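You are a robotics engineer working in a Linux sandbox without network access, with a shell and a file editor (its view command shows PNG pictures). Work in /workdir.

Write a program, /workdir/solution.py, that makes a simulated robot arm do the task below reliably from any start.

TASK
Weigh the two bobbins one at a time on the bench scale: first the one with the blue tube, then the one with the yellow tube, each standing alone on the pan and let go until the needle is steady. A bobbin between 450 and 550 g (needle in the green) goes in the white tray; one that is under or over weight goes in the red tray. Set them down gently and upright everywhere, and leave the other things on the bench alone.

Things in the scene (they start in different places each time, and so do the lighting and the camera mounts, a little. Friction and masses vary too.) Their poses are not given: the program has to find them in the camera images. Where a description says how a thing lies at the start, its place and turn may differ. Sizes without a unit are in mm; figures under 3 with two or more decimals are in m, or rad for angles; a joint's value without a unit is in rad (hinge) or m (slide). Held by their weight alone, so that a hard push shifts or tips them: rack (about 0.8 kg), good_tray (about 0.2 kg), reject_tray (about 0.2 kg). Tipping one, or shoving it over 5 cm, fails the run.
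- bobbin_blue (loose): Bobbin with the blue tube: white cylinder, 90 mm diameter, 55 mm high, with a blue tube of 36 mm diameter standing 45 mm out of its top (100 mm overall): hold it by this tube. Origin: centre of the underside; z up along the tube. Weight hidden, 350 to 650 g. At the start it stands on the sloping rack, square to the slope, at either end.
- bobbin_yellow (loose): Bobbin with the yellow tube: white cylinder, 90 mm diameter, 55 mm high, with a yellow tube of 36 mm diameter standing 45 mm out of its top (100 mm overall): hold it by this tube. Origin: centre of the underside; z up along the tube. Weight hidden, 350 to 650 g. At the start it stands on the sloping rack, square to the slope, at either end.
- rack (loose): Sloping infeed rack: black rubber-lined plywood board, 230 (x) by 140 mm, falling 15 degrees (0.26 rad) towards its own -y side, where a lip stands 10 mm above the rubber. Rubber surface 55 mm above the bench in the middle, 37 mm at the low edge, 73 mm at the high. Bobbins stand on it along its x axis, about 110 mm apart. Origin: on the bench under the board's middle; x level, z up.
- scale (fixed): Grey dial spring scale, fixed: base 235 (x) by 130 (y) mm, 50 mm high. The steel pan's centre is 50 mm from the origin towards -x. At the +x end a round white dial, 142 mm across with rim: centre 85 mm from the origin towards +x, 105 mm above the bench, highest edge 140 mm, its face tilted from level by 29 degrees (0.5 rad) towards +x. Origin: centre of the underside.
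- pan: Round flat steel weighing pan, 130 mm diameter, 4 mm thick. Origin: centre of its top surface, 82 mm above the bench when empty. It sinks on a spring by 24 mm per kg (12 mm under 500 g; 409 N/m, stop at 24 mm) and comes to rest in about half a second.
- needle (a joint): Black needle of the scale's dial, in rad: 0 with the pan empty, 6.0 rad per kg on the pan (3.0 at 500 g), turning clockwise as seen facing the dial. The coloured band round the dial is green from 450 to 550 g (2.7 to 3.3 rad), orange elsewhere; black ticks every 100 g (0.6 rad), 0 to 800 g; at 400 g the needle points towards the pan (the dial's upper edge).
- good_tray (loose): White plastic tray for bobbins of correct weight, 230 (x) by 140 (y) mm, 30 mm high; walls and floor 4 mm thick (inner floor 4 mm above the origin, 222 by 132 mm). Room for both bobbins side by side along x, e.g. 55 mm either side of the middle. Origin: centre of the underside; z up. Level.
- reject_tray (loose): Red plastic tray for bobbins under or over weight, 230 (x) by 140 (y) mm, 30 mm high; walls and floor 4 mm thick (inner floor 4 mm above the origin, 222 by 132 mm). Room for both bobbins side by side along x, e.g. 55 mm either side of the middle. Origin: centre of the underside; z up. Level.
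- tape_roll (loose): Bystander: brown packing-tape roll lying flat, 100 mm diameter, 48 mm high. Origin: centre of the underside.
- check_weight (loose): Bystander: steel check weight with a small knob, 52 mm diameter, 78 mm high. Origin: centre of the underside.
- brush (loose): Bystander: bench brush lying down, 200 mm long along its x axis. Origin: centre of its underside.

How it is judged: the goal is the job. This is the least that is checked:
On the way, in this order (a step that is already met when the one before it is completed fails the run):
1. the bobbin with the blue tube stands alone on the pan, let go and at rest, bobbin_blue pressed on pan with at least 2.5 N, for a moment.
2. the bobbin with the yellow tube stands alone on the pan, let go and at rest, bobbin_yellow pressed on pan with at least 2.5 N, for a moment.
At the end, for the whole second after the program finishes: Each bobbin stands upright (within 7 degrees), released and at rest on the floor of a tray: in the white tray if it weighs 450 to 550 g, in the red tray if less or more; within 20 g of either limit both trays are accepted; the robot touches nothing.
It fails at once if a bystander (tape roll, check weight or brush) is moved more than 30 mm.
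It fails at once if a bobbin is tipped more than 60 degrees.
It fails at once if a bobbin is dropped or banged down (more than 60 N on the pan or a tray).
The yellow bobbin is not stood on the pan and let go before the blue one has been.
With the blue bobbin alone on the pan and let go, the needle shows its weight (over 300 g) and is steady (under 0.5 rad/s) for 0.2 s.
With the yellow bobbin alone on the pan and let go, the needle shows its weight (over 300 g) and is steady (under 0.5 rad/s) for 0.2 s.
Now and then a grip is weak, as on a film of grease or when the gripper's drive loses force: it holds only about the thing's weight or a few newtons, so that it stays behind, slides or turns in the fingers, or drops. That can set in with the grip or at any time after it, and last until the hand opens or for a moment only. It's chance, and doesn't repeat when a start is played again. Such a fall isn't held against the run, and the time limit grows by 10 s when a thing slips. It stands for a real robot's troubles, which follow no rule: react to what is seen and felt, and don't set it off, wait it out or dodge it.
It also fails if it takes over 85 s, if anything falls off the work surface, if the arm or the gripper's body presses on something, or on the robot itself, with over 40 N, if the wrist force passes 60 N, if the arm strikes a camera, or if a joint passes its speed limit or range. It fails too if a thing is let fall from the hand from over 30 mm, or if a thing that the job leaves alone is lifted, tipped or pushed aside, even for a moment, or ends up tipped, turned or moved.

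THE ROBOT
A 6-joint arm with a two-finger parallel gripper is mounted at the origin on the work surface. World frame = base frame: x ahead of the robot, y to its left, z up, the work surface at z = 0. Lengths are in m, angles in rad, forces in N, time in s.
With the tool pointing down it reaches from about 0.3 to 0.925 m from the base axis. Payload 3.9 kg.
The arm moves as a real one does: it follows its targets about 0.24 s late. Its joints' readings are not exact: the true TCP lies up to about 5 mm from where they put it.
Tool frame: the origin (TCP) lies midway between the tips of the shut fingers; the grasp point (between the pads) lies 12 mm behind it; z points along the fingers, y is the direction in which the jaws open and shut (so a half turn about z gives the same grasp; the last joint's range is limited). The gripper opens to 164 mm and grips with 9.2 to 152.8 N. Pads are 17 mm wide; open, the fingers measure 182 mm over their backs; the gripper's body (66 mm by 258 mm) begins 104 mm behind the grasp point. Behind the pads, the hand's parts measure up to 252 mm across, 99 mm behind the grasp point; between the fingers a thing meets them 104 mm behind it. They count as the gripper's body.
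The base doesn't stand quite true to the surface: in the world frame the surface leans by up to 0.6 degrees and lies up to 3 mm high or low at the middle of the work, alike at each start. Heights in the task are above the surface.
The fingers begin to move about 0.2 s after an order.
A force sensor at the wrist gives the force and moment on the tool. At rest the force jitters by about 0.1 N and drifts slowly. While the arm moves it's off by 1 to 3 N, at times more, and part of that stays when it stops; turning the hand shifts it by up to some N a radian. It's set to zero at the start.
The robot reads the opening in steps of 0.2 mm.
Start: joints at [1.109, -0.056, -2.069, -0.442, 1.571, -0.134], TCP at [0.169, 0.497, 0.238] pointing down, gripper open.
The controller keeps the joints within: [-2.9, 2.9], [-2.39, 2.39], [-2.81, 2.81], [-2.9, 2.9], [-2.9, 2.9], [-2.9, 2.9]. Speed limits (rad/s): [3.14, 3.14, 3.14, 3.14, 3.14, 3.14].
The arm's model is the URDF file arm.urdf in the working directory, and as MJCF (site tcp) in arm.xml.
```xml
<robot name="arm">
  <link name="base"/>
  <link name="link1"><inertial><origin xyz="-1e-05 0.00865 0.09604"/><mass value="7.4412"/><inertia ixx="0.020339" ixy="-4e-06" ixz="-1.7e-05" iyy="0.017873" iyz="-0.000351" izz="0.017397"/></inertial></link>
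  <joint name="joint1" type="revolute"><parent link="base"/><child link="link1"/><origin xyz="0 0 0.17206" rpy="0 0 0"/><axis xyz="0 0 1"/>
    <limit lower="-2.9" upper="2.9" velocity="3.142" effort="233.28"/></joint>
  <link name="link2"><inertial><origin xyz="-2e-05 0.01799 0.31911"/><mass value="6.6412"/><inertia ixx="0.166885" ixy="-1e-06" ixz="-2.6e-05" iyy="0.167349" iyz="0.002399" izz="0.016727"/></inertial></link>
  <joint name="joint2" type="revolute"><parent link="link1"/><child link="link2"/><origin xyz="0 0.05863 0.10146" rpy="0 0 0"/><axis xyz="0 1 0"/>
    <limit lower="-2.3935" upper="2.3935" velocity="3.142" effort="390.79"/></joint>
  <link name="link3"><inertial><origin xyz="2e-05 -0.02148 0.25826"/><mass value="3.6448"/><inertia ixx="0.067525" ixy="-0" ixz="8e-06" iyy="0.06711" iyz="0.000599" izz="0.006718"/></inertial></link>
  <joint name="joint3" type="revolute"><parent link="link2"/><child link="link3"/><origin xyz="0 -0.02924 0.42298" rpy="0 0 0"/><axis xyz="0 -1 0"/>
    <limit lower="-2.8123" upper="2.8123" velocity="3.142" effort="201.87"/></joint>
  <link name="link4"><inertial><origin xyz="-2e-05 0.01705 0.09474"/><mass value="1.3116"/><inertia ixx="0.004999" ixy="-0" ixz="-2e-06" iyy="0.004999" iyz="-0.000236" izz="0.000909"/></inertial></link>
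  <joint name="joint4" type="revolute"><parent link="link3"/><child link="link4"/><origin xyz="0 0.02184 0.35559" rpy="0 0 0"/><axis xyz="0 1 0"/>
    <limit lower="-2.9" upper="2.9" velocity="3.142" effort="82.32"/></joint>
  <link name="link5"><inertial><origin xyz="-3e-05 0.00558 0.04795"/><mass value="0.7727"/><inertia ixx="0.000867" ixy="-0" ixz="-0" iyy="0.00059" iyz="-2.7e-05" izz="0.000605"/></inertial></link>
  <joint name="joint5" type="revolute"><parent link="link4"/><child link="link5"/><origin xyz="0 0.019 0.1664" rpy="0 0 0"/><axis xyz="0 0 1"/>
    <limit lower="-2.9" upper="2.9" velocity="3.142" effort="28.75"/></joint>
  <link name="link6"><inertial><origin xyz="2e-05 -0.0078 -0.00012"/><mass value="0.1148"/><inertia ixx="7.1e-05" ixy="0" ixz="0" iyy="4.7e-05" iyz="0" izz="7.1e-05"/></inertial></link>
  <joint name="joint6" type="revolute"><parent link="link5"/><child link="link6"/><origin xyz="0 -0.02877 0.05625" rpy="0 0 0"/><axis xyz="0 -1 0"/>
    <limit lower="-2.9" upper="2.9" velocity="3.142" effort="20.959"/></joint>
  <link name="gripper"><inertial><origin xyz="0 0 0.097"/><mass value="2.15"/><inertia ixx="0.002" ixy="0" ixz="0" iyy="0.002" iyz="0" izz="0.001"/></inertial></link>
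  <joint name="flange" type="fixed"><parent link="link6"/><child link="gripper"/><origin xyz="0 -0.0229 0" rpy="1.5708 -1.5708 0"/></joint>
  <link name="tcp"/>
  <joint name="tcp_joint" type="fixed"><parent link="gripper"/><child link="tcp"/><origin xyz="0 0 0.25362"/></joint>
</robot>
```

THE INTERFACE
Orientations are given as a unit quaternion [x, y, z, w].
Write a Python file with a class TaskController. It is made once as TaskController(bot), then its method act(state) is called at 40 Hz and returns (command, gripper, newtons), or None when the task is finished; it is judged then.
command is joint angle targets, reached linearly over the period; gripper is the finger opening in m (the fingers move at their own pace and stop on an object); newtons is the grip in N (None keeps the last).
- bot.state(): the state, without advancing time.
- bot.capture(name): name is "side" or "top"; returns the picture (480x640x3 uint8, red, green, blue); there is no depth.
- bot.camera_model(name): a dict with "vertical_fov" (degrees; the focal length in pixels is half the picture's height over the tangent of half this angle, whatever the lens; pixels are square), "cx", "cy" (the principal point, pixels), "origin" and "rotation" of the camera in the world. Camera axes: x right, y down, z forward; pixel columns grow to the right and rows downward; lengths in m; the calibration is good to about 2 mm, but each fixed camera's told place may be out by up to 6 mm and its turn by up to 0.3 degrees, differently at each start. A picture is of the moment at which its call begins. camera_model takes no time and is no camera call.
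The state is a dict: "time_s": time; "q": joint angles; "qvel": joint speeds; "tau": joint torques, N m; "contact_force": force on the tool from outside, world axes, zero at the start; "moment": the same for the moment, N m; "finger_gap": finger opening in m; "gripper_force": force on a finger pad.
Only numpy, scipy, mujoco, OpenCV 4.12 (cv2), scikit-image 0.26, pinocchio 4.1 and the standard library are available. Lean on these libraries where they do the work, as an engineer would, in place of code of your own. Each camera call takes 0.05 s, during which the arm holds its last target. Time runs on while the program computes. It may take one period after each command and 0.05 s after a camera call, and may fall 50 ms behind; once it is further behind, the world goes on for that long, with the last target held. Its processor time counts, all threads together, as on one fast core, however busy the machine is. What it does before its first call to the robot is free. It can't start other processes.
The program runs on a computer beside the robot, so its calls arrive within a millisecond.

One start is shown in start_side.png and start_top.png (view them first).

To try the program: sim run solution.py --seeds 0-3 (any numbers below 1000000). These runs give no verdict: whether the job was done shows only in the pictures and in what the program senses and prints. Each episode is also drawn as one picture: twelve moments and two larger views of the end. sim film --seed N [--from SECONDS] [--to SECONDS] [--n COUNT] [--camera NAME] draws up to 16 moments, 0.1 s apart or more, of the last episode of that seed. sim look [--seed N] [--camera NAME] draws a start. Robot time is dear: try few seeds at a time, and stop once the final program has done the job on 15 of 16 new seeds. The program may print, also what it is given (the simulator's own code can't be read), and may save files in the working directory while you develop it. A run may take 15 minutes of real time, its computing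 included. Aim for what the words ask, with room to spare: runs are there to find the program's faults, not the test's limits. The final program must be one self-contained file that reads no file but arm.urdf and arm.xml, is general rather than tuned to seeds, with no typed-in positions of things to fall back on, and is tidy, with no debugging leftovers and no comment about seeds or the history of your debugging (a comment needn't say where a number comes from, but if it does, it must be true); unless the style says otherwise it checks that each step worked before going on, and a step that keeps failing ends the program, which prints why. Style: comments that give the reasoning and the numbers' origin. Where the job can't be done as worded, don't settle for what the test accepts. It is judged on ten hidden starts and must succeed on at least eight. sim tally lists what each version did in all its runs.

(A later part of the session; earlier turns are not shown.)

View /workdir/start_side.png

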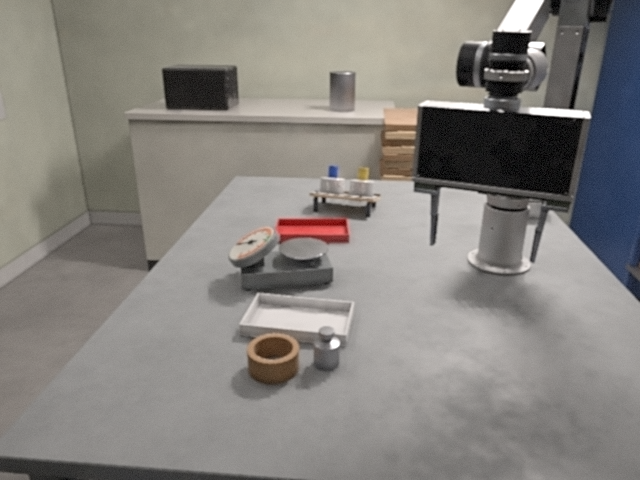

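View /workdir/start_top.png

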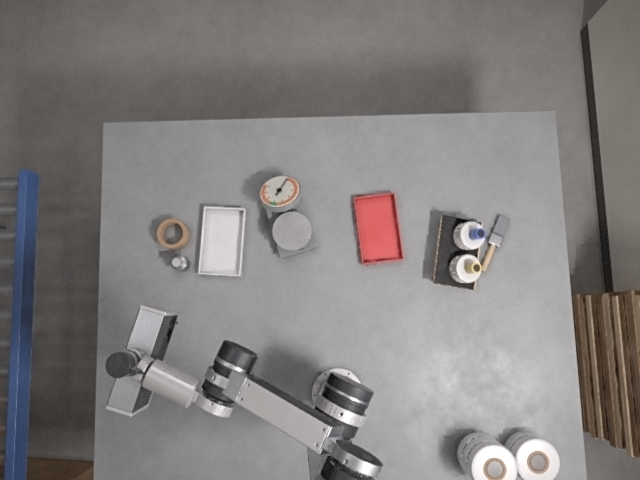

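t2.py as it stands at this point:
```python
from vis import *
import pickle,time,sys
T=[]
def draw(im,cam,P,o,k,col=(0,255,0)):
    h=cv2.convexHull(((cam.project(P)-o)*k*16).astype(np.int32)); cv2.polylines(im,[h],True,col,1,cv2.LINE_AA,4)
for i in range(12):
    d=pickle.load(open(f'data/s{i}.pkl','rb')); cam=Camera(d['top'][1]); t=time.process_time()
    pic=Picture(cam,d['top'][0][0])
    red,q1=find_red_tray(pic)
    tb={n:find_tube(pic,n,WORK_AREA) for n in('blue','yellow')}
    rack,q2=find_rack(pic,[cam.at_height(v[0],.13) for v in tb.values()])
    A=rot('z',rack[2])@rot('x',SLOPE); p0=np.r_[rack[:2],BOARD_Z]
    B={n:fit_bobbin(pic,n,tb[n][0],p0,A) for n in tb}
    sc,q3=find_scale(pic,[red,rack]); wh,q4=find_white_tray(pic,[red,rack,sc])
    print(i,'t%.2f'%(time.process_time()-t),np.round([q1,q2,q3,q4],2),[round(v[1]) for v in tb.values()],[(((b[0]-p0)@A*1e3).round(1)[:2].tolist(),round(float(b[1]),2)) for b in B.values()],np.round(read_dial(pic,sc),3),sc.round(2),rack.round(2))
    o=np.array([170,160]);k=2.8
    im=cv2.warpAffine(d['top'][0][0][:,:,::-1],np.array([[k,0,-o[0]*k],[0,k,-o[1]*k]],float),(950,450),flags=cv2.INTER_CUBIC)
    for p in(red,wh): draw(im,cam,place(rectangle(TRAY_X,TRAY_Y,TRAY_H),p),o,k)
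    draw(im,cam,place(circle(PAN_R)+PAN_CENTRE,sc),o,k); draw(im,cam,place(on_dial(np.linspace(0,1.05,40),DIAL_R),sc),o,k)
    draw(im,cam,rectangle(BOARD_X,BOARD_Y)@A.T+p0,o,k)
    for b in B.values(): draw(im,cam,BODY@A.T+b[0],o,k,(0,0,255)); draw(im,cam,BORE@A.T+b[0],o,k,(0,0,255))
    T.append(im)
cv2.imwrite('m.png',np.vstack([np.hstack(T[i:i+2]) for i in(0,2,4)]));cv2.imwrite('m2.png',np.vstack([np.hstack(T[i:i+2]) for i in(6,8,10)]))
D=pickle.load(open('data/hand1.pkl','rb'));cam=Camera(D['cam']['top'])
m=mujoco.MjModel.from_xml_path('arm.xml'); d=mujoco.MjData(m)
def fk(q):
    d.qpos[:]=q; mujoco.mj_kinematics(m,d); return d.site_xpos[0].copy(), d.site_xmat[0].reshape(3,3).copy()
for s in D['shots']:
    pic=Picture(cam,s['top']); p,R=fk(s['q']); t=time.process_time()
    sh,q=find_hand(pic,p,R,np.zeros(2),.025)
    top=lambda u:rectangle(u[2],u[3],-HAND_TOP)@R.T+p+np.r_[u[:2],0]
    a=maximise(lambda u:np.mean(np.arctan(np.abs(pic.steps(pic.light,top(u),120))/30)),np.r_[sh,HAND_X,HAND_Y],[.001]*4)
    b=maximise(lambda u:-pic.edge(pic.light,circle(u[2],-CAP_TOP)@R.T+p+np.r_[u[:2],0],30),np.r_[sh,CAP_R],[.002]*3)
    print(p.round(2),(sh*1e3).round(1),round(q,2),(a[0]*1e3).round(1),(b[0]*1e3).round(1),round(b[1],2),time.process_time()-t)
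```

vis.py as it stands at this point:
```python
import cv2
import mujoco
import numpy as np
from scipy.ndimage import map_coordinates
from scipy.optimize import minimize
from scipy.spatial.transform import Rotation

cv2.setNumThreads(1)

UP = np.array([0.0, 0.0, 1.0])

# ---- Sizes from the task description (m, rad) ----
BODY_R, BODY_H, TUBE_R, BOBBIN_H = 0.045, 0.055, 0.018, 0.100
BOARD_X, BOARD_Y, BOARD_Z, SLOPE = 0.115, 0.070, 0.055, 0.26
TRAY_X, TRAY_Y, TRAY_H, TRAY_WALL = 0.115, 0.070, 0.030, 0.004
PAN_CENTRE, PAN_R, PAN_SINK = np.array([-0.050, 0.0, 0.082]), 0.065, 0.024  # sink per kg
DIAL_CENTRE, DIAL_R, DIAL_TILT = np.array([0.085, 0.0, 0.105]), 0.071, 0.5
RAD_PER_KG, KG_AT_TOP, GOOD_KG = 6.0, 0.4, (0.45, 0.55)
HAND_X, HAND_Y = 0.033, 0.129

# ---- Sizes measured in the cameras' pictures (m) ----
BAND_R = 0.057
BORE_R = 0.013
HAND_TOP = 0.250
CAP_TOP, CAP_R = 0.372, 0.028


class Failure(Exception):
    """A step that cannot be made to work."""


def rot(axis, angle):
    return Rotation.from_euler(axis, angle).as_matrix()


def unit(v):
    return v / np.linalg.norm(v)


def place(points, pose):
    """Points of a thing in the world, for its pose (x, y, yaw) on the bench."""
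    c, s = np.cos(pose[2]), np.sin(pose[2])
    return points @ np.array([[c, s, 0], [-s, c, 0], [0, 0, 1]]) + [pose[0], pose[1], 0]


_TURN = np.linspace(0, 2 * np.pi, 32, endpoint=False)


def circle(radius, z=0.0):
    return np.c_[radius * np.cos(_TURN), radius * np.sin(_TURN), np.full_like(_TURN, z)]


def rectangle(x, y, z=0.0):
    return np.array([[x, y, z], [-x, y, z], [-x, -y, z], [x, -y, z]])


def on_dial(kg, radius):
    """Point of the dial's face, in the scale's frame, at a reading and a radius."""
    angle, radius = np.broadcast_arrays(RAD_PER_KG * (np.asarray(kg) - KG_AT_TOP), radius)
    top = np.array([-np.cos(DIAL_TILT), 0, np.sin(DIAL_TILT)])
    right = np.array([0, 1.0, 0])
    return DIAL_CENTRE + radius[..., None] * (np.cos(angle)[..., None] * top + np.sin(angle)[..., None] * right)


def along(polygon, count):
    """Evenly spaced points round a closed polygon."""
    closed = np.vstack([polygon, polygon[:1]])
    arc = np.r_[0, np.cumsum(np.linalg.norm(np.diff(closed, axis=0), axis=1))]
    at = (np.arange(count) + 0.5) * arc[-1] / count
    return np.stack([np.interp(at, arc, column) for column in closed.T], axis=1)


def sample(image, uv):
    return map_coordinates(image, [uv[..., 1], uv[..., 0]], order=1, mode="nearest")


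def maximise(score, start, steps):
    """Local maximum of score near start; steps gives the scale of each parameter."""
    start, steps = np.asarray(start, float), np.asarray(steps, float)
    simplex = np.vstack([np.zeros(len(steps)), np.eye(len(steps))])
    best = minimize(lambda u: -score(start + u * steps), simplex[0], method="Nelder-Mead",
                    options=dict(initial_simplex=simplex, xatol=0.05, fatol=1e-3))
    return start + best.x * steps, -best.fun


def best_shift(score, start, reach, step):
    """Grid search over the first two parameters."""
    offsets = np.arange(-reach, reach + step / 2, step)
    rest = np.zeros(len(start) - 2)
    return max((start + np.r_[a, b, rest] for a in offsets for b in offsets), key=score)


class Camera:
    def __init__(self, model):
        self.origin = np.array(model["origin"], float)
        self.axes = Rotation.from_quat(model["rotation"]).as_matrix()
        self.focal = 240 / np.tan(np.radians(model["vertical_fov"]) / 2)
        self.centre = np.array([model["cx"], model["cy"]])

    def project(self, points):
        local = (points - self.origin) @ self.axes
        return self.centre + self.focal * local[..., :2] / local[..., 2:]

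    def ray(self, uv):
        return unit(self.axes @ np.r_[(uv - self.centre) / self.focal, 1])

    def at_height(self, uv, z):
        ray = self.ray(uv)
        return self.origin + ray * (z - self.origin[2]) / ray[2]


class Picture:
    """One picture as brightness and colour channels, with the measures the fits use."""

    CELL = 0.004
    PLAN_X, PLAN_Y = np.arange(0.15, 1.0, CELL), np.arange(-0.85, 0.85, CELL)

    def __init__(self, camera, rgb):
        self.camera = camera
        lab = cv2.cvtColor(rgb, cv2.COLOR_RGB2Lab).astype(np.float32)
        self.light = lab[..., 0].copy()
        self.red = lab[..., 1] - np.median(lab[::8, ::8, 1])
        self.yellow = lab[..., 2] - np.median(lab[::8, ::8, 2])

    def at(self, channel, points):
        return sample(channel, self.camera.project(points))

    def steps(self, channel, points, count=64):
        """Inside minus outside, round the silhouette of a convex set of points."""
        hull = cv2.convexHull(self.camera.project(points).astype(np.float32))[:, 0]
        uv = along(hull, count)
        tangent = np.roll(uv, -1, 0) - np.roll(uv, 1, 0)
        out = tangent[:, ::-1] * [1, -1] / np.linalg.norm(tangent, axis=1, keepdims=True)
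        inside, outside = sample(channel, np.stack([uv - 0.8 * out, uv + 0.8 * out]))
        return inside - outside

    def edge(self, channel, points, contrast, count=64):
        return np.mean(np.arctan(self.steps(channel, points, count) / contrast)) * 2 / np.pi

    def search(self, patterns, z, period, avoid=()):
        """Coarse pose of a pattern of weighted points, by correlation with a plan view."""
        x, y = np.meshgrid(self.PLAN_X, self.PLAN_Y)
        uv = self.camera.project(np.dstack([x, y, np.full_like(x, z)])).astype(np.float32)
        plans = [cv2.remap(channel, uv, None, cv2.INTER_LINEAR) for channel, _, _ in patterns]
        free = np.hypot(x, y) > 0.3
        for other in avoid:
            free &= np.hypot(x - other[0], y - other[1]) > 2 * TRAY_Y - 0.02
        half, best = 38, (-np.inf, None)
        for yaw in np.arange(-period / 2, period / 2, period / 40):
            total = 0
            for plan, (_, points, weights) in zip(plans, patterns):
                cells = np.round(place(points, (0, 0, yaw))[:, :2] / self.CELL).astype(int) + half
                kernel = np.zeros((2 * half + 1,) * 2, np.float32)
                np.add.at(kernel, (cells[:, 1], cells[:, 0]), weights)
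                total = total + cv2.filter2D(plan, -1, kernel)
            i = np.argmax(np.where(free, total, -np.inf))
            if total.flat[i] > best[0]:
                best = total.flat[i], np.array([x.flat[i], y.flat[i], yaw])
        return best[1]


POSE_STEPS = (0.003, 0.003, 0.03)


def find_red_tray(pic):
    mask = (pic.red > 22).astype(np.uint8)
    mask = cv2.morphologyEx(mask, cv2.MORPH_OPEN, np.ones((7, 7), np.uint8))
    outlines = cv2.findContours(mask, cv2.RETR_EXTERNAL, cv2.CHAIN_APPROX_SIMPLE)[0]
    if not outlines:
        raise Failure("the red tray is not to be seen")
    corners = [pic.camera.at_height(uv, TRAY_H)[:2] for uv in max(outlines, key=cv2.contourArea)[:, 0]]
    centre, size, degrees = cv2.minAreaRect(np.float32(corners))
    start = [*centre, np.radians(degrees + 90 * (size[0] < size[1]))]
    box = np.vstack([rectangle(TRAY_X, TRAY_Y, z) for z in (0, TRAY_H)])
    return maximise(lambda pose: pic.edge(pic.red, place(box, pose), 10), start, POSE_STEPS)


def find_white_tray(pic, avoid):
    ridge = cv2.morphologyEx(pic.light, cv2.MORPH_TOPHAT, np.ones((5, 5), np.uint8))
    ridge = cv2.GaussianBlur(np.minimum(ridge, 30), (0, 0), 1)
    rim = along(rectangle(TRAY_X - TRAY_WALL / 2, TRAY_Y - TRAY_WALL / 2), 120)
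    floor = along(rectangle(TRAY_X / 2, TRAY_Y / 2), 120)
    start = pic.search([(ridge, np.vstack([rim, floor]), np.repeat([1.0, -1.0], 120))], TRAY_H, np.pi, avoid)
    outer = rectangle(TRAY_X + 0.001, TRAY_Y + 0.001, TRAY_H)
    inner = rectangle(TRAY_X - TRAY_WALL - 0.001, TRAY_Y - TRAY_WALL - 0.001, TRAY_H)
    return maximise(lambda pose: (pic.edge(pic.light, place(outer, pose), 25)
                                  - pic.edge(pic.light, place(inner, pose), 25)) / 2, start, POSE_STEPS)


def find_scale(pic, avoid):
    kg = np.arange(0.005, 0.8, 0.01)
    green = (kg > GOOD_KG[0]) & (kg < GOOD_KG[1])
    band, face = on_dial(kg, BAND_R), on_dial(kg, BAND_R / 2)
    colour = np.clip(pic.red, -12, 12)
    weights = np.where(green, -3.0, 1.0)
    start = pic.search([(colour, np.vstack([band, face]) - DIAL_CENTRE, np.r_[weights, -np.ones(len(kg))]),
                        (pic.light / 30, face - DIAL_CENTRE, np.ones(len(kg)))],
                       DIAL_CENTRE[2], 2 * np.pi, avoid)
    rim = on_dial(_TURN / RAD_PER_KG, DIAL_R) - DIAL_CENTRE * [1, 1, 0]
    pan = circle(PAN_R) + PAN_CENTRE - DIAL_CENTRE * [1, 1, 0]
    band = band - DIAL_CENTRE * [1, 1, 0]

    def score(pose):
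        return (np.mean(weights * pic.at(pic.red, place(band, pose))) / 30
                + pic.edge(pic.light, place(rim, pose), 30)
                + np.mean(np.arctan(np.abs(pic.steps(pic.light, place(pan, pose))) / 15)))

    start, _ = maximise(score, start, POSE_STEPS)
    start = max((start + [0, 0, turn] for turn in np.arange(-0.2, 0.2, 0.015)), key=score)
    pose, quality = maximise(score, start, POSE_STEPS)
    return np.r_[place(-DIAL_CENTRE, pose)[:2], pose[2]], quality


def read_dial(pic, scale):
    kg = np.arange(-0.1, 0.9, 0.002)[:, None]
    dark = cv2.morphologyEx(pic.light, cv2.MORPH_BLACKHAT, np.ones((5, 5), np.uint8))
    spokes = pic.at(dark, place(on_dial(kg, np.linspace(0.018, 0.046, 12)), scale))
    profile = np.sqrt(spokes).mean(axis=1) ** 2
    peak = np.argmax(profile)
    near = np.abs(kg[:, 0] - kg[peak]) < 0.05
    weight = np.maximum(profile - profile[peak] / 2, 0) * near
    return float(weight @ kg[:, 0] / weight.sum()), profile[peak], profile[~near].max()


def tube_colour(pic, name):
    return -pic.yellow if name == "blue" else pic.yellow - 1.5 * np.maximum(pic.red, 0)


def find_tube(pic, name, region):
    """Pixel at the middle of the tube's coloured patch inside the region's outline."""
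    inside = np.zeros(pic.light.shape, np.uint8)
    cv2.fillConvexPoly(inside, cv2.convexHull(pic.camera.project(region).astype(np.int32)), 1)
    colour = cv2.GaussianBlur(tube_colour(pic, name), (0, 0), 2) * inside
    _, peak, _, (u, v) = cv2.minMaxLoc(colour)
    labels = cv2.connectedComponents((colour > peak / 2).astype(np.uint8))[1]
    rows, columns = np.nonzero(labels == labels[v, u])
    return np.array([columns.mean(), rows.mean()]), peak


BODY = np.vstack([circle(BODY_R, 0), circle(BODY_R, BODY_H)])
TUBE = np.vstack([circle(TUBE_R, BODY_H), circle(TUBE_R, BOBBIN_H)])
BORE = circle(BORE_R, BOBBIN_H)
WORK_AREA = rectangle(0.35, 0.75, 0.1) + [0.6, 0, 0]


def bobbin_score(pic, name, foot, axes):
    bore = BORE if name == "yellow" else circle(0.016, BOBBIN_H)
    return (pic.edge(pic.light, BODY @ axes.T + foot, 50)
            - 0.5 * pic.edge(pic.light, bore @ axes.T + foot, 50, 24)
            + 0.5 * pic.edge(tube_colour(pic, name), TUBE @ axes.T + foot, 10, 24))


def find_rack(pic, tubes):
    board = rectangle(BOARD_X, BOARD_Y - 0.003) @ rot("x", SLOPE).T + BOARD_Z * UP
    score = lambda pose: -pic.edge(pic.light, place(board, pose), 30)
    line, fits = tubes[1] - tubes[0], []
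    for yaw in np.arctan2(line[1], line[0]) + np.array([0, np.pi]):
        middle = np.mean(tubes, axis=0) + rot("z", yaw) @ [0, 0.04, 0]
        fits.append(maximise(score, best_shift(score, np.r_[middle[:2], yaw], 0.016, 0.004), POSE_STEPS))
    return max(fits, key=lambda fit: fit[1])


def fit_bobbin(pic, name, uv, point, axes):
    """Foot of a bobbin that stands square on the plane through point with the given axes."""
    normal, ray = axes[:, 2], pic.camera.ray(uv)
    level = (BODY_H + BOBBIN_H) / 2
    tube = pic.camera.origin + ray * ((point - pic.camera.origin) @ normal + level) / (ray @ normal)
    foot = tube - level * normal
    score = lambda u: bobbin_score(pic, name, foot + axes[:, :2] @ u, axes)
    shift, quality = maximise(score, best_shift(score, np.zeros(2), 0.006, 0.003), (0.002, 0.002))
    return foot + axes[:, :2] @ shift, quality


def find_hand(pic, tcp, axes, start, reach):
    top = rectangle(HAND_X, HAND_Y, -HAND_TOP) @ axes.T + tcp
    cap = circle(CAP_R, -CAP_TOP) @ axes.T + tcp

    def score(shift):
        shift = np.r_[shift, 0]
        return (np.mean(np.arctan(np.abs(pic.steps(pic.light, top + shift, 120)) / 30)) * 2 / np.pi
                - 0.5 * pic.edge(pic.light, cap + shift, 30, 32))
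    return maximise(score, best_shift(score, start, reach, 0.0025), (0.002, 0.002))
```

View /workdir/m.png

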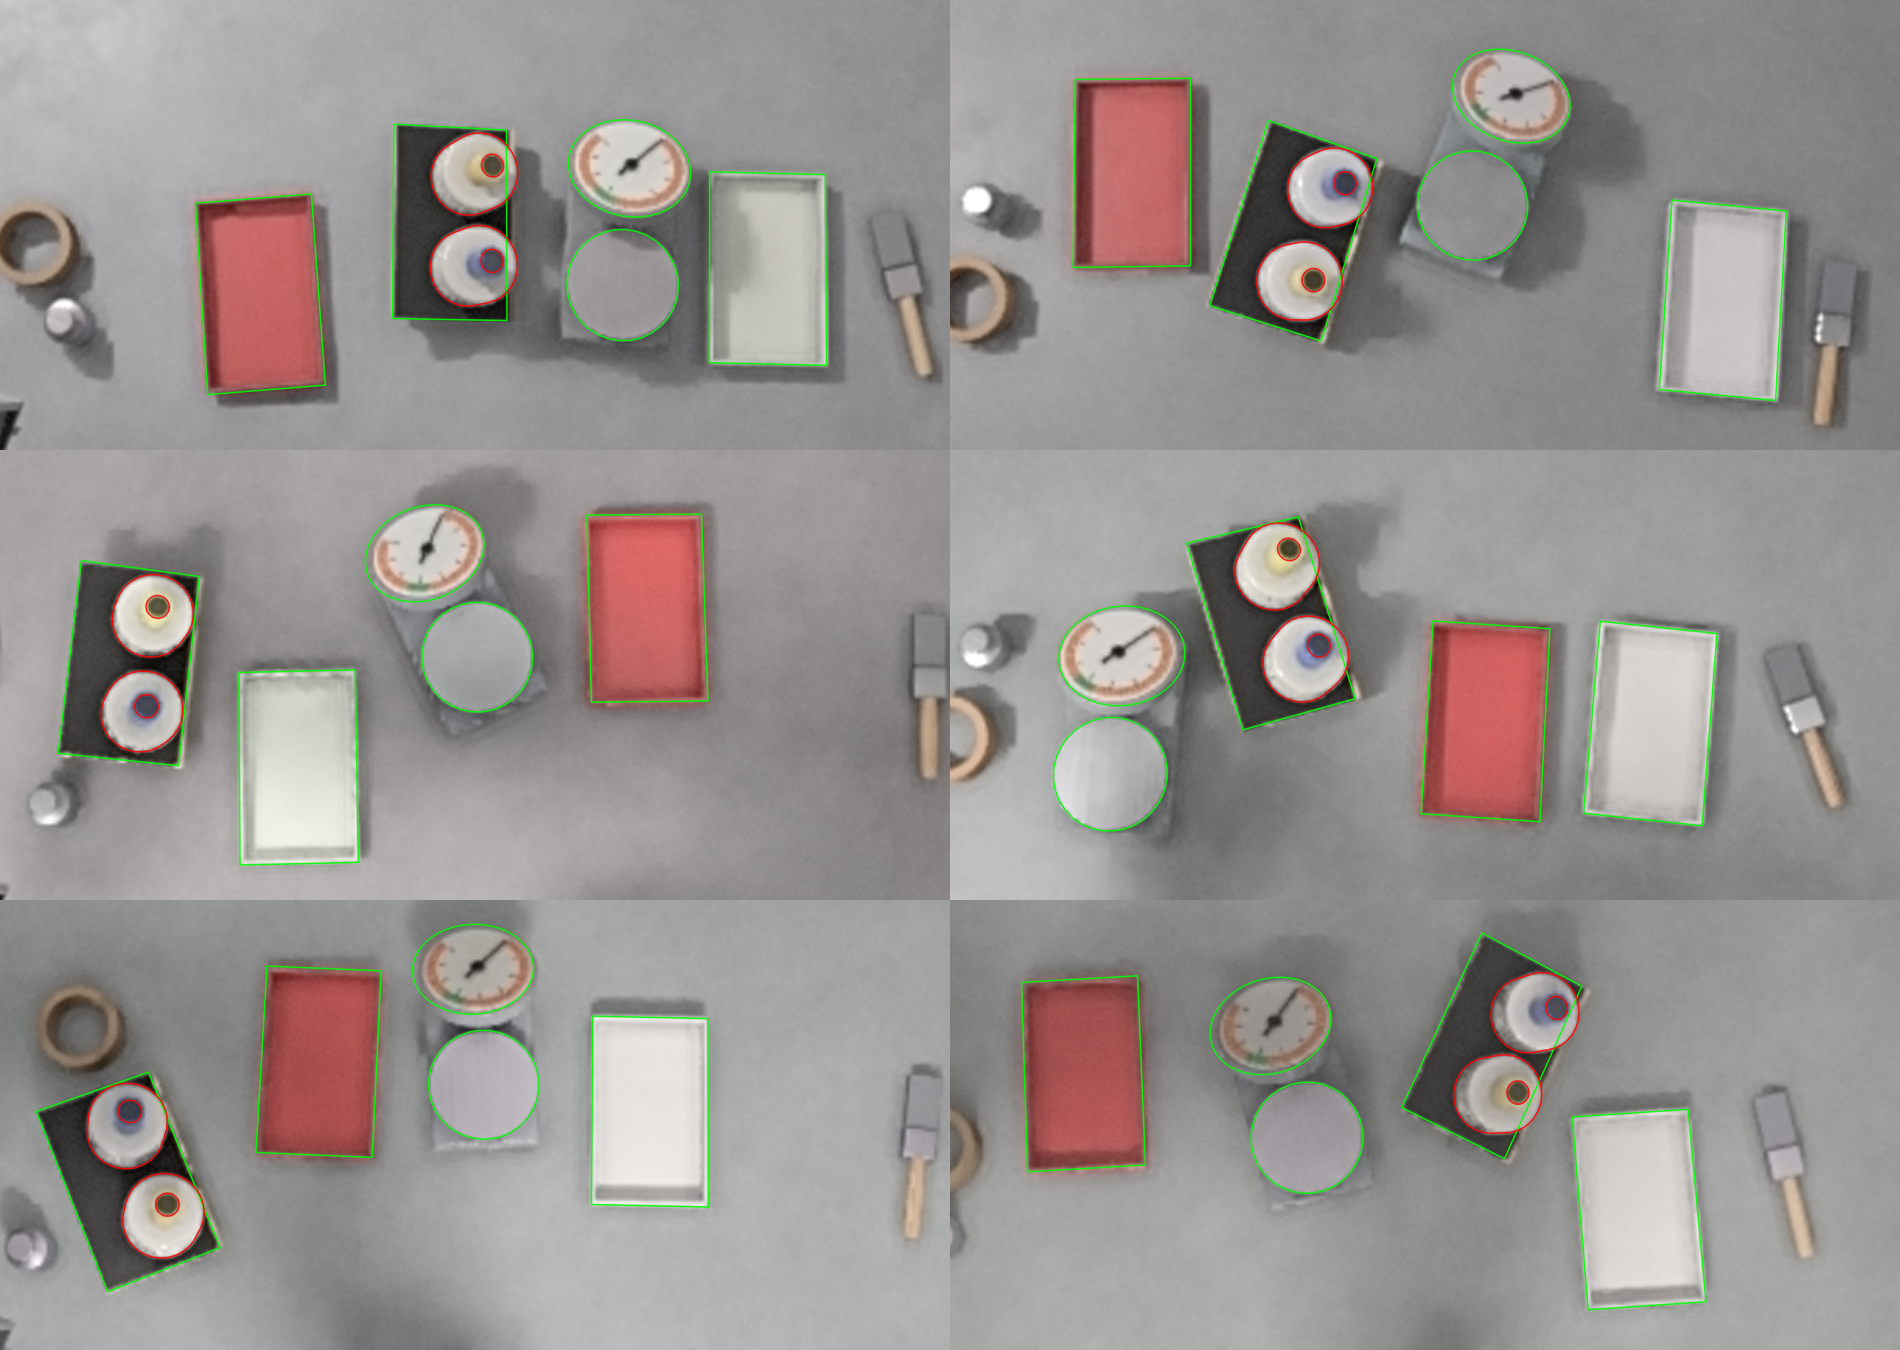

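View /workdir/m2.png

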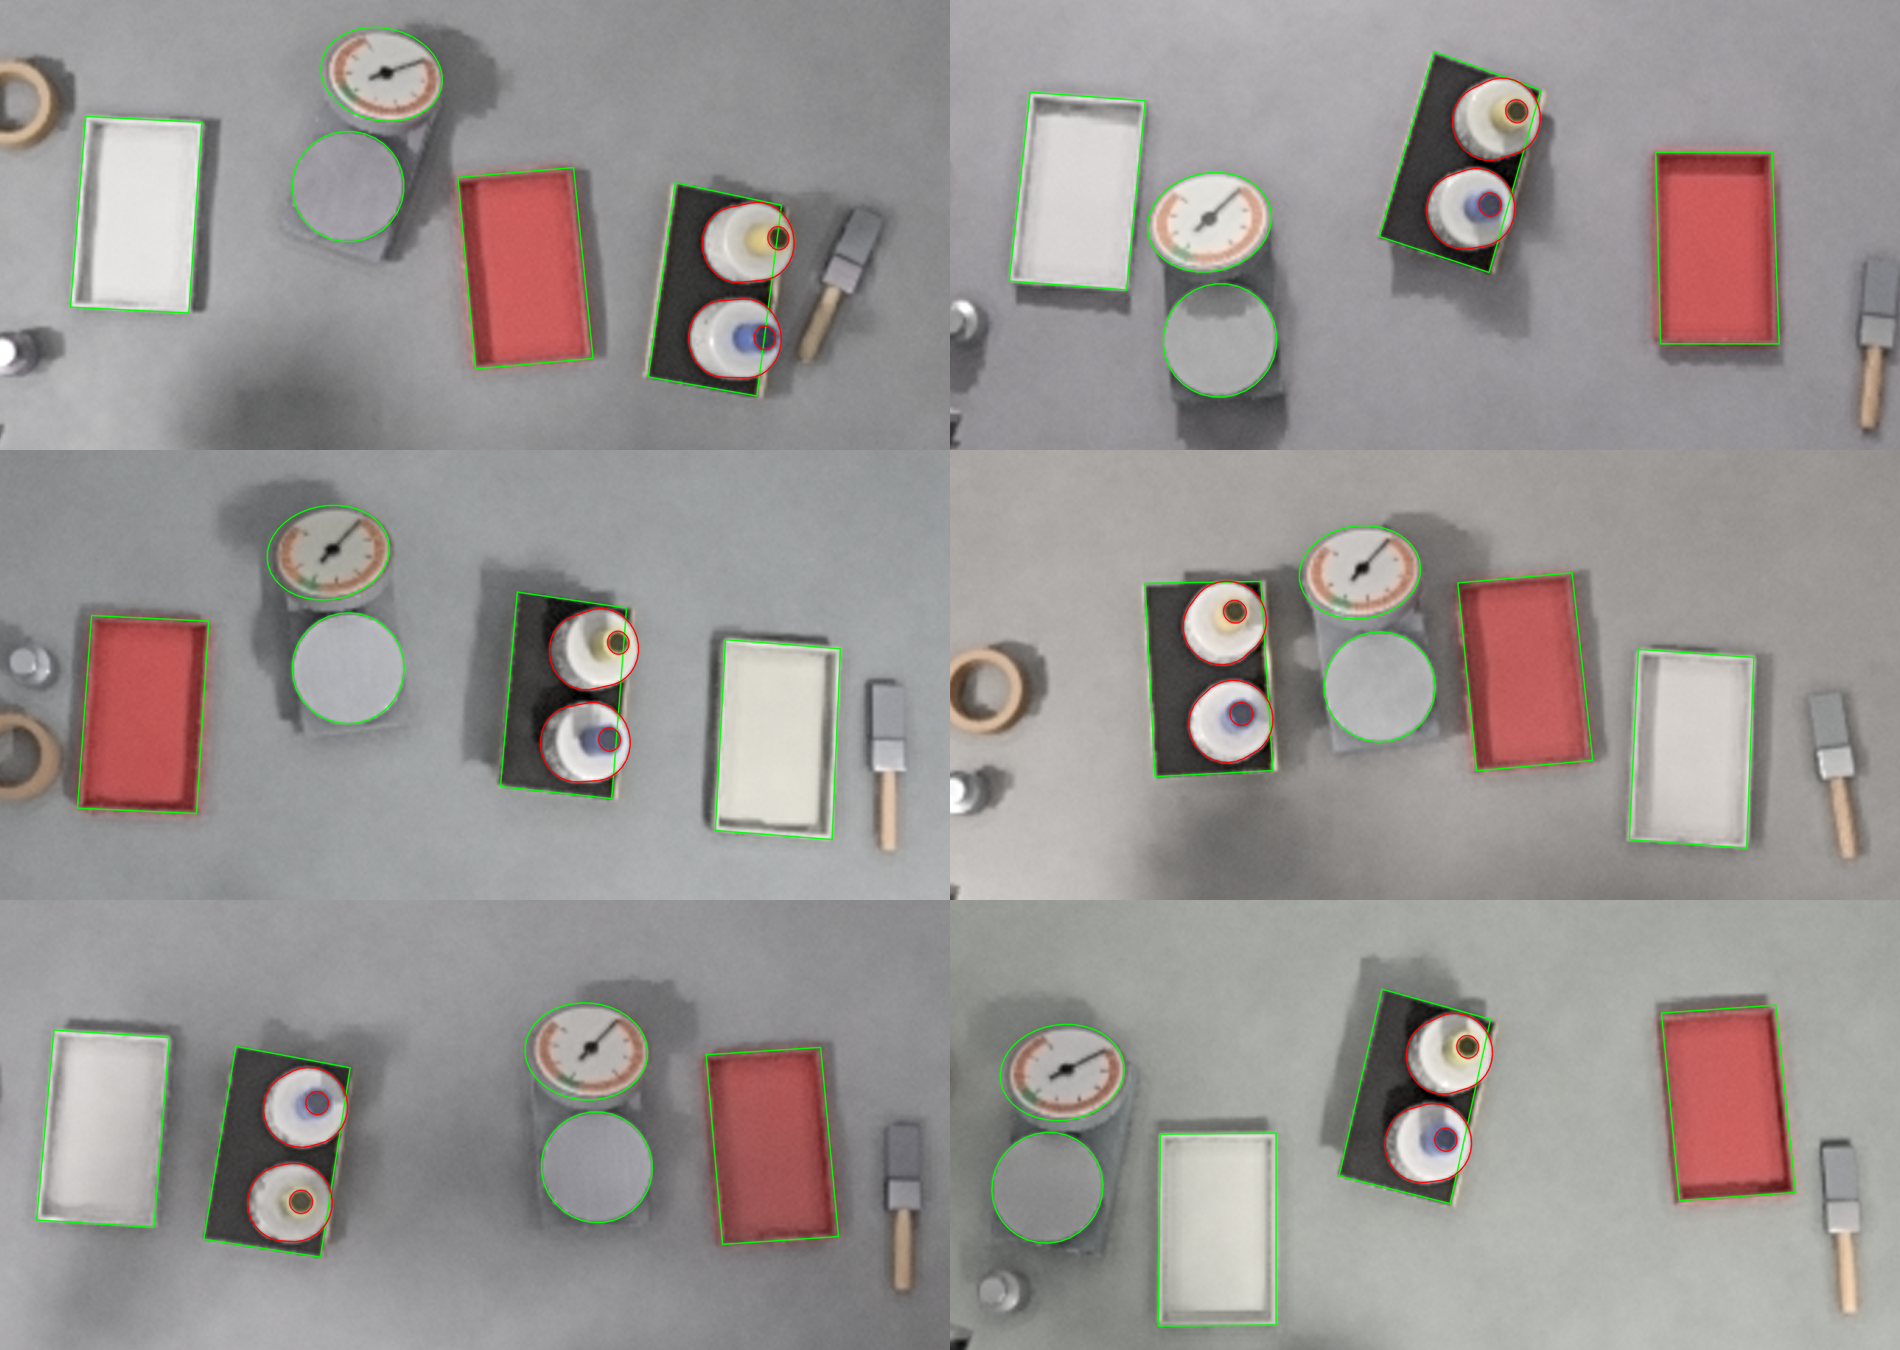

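```bash
cd /workdir; cat > t3.py <<'E'
from vis import *
import pickle
m=mujoco.MjModel.from_xml_path('arm.xml'); d=mujoco.MjData(m)
def fk(q):
    d.qpos[:]=q; mujoco.mj_kinematics(m,d); return d.site_xpos[0].copy(), d.site_xmat[0].reshape(3,3).copy()
S=[]
for i in range(12):
    D=pickle.load(open(f'data/s{i}.pkl','rb')); S.append((Picture(Camera(D['top'][1]),D['top'][0][0]),Picture(Camera(D['side'][1]),D['side'][0][0]),*fk(D['state']['q'])))
# black panel in the side view: size and height in the tool frame
for top,side,p,R in S:
    sx=np.sign((side.camera.origin-p)@R[:,0])*.032
    f=lambda u:-side.edge(side.light,np.array([[sx,y,z] for y in u[:2] for z in u[2:]])@R.T+p,30)
    b=max((maximise(f,np.array([-.122+a,.122+a,-.125+c,-.247+c]),[.003]*4) for a in(-.01,0,.01) for c in(-.008,0,.008)),key=lambda x:x[1])
    def g(u):
        t=rectangle(u[2],u[3],-HAND_TOP); bx=np.vstack([t,rectangle(u[2],u[3],-u[4])]); o=p+np.r_[u[:2],0]
        return sum(np.mean(np.arctan(np.abs(top.steps(top.light,k@R.T+o,120))/30)) for k in(t,bx))
    c=maximise(g,best_shift(g,np.array([0,0,.032,.129,.122]),.024,.003),[.002]*5)
    print((b[0]*1e3).round(1),round(b[1],2),(c[0]*1e3).round(1),round(c[1],2))
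# dial close-ups
T=[]
for i in(0,3,5,8):
    pic=S[i][0]; sc,_=find_scale(pic,[]); D=pickle.load(open(f'data/s{i}.pkl','rb'))
    x,y=np.meshgrid(np.linspace(-.085,.085,425),np.linspace(-.085,.085,425))
    P=on_dial(.4+np.arctan2(x,-y)/6,np.hypot(x,y))
    T.append(cv2.remap(D['top'][0][0][:,:,::-1].copy(),pic.camera.project(place(P,sc)).astype(np.float32),None,cv2.INTER_CUBIC)); cv2.drawMarker(T[-1],(212,212),(0,255,0)); cv2.circle(T[-1],(212,212),int(57*2.5),(255,0,0))
cv2.imwrite('m.png',np.hstack(T))
E
python t3.py
```

View /workdir/m.png

```text
[-122.   120.3 -138.2 -258.4] 0.73 [  4.7  -1.2  33.2 125.4 124.1] 1.54
[-115.3  126.8 -129.8 -249.7] 0.74 [  6.5   5.   32.4 129.6 122.7] 1.63
[-126.2  120.9 -133.8 -253.7] 0.6 [ -6.   12.3  31.5 129.7 127.6] 1.81
[-119.3  121.4 -132.4 -251.7] 0.75 [  5.2   6.3  32.  129.9 123.9] 1.9
[-117.2  123.7 -131.3 -251.3] 0.61 [ -1.6   4.   32.4 129.  123.5] 1.53
[-124.1  117.  -135.8 -255.5] 0.68 [ -3.1   0.6  32.6 129.  121.1] 1.46
[-119.7  120.9 -135.1 -254. ] 0.77 [  1.    3.5  32.3 129.5 126. ] 1.99
[-118.2  123.6 -135.7 -256. ] 0.67 [ -1.7  -1.4  31.  129.3 124.7] 1.54
[-139.1  127.1 -139.8 -258.9] 0.5 [  1.    0.8  31.1 129.6 124.5] 1.47
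[-117.1  125.  -126.6 -246.8] 0.67 [  7.8   5.5  32.3 129.7 127.4] 1.93
[-121.   120.7 -132.7 -252.8] 0.68 [  0.5   4.   31.  129.5 123. ] 1.78
[-113.8  134.6 -138.2 -257.3] 0.7 [ -8.    3.5  32.8 128.8 122.4] 1.36
```

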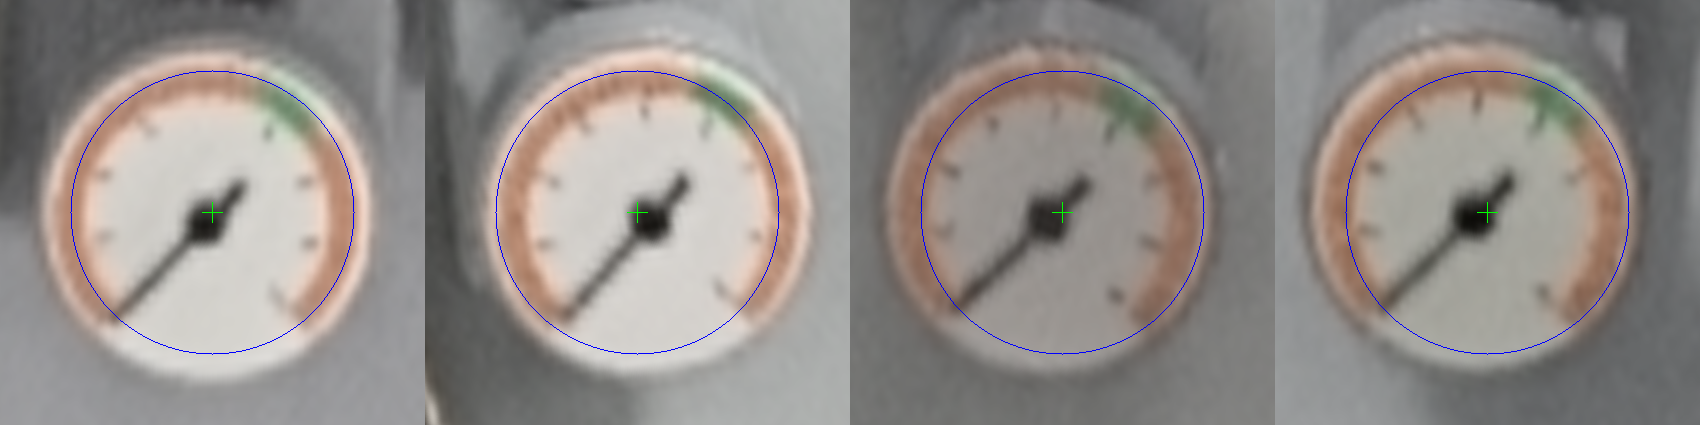

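```bash
cd /workdir; python - <<'E'
s=open('vis.py').read()
s=s.replace("BAND_R = 0.057","FACE_R, BAND_R, HUB_R, NEEDLE_LIFT = 0.066, 0.053, 0.008, 0.005")
s=s.replace("HAND_TOP = 0.250\nCAP_TOP, CAP_R = 0.372, 0.028","HAND_TOP, HAND_BOTTOM = 0.253, 0.125")
s=s.replace("HAND_X, HAND_Y = 0.033","HAND_X, HAND_Y = 0.032")
s=s.replace("on_dial(_TURN / RAD_PER_KG, DIAL_R)","on_dial(_TURN / RAD_PER_KG, FACE_R)")
s=s.replace("""                + pic.edge(pic.light, place(rim, pose), 30)
""","""                + pic.edge(pic.light, place(rim, pose), 30)
                - 0.5 * pic.edge(pic.light, place(hub, pose), 30, 16)
""").replace("    pan = circle(PAN_R)","    hub = on_dial(_TURN / RAD_PER_KG, HUB_R) + NEEDLE_LIFT * DIAL_NORMAL - DIAL_CENTRE * [1, 1, 0]\n    pan = circle(PAN_R)")
s=s.replace("RAD_PER_KG, KG_AT_TOP,","DIAL_NORMAL = np.array([np.sin(DIAL_TILT), 0, np.cos(DIAL_TILT)])\nRAD_PER_KG, KG_AT_TOP,")
a=s.index("def read_dial");b=s.index("def tube_colour")
s=s[:a]+'''def read_dial(pic, scale):
    dark = cv2.morphologyEx(pic.light, cv2.MORPH_BLACKHAT, np.ones((9, 9), np.uint8))
    darkness = lambda points, shift: pic.at(dark, place(points + NEEDLE_LIFT * DIAL_NORMAL, scale + np.r_[shift, 0]))
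    hub = on_dial(_TURN / RAD_PER_KG, HUB_R * 0.7)
    shift, _ = maximise(lambda shift: darkness(hub, shift).mean(), np.zeros(2), (0.002, 0.002))
    kg = np.arange(-0.1, 0.9, 0.002)[:, None]
    profile = np.sqrt(darkness(on_dial(kg, np.linspace(0.020, 0.044, 12)), shift)).mean(axis=1) ** 2
    peak = np.argmax(profile)
    near = np.abs(kg[:, 0] - kg[peak]) < 0.05
    weight = np.maximum(profile - profile[peak] / 2, 0) * near
    return float(weight @ kg[:, 0] / weight.sum()), profile[peak] / (profile[~near].max() + 1)


'''+s[b:]
a=s.index("def find_hand")
s=s[:a]+'''def find_hand(pic, tcp, axes, start, reach):
    top = rectangle(HAND_X, HAND_Y, -HAND_TOP) @ axes.T + tcp
    box = np.vstack([top, rectangle(HAND_X, HAND_Y, -HAND_BOTTOM) @ axes.T + tcp])

    def score(shift):
        steps = [pic.steps(pic.light, part + np.r_[shift, 0], 120) for part in (top, box)]
        return np.mean(np.arctan(np.abs(steps) / 30)) * 2 / np.pi
    return maximise(score, best_shift(score, start, reach, 0.003), (0.0015, 0.0015))
'''
open('vis.py','w').write(s)
t=open('t2.py').read()
t=t[:t.index("    top=lambda")]+"    print(p.round(2),(sh*1e3).round(1),round(q,2))\n"
t=t.replace("np.round(read_dial(pic,sc),3)","['%.3f'%v for v in read_dial(pic,sc)]")
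open('t2.py','w').write(t)
E
python t2.py
```

```text
0 t2.76 [0.5  0.52 2.67 0.49] [13, 20] [([-53.8, -20.2], 1.05), ([54.6, -20.8], 1.1)] ['0.003', '5.388'] [ 0.48 -0.19 -0.04] [0.5  0.01 0.02]
1 t2.62 [0.47 0.53 2.34 0.59] [17, 19] [([57.6, -19.6], 1.09), ([-58.2, -17.5], 1.18)] ['0.003', '6.474'] [ 0.59 -0.11 -0.35] [0.52 0.11 6.01]
2 t2.58 [0.53 0.56 2.79 0.52] [13, 20] [([-58.7, -18.2], 1.15), ([55.0, -18.1], 1.21)] ['0.000', '4.755'] [ 0.58 -0.01  0.42] [ 0.54  0.38 -0.11]
3 t2.53 [0.55 0.48 2.66 0.57] [21, 25] [([-58.7, -18.6], 1.15), ([55.6, -18.8], 1.15)] ['0.003', '4.680'] [ 0.45  0.32 -0.08] [0.58 0.14 0.3 ]
4 t1.92 [0.51 0.48 2.4  0.54] [12, 17] [([55.4, -18.1], 1.01), ([-59.3, -18.0], 1.17)] ['0.003', '3.878'] [ 0.61 -0.03  0.07] [0.45 0.39 0.42]
5 t1.89 [0.46 0.42 2.31 0.5 ] [14, 17] [([51.9, -22.1], 0.89), ([-54.8, -21.4], 0.99)] ['0.003', '3.891'] [0.55 0.11 0.29] [ 0.62 -0.13  5.87]
6 t1.90 [0.53 0.45 2.46 0.52] [27, 29] [([-55.7, -18.1], 1.06), ([57.4, -18.8], 1.15)] ['0.001', '7.232'] [ 0.6   0.09 -0.35] [ 0.43 -0.32 -0.17]
7 t2.23 [0.53 0.52 2.57 0.49] [17, 23] [([-55.1, -18.7], 1.11), ([55.7, -18.6], 1.08)] ['0.001', '5.482'] [0.42 0.22 0.12] [ 0.6  -0.06 -0.26]
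8 t2.19 [0.52 0.46 2.65 0.59] [15, 21] [([-55.2, -19.4], 0.99), ([54.8, -20.9], 1.11)] ['0.003', '3.541'] [0.57 0.11 0.16] [ 0.5  -0.16 -0.07]
9 t2.06 [0.48 0.49 2.73 0.56] [15, 18] [([-57.7, -17.7], 1.14), ([59.3, -17.4], 1.18)] ['0.003', '6.333'] [0.56 0.02 0.12] [0.53 0.22 0.05]
10 t2.20 [0.46 0.46 2.65 0.48] [14, 14] [([54.5, -18.7], 1.05), ([-58.3, -18.3], 1.05)] ['0.004', '5.213'] [ 0.5  -0.18  0.08] [0.46 0.19 6.16]
11 t2.14 [0.52 0.45 2.62 0.55] [20, 20] [([-55.0, -19.6], 1.06), ([54.6, -21.2], 1.15)] ['0.005', '4.444'] [ 0.49  0.41 -0.19] [ 0.55 -0.01 -0.23]
[0.17 0.5  0.24] [-5.8 11.3] 0.56
[0.42 0.3  0.2 ] [-4.4 11.8] 0.46
[0.62 0.3  0.22] [-4.6 12.4] 0.68
[0.62 0.   0.22] [-3.8 10.5] 0.59
[ 0.62 -0.3   0.22] [-5.  10.7] 0.58
[ 0.55 -0.3   0.2 ] [-3.9 10.7] 0.5
[ 0.55 -0.    0.2 ] [-4.  10.3] 0.48
```

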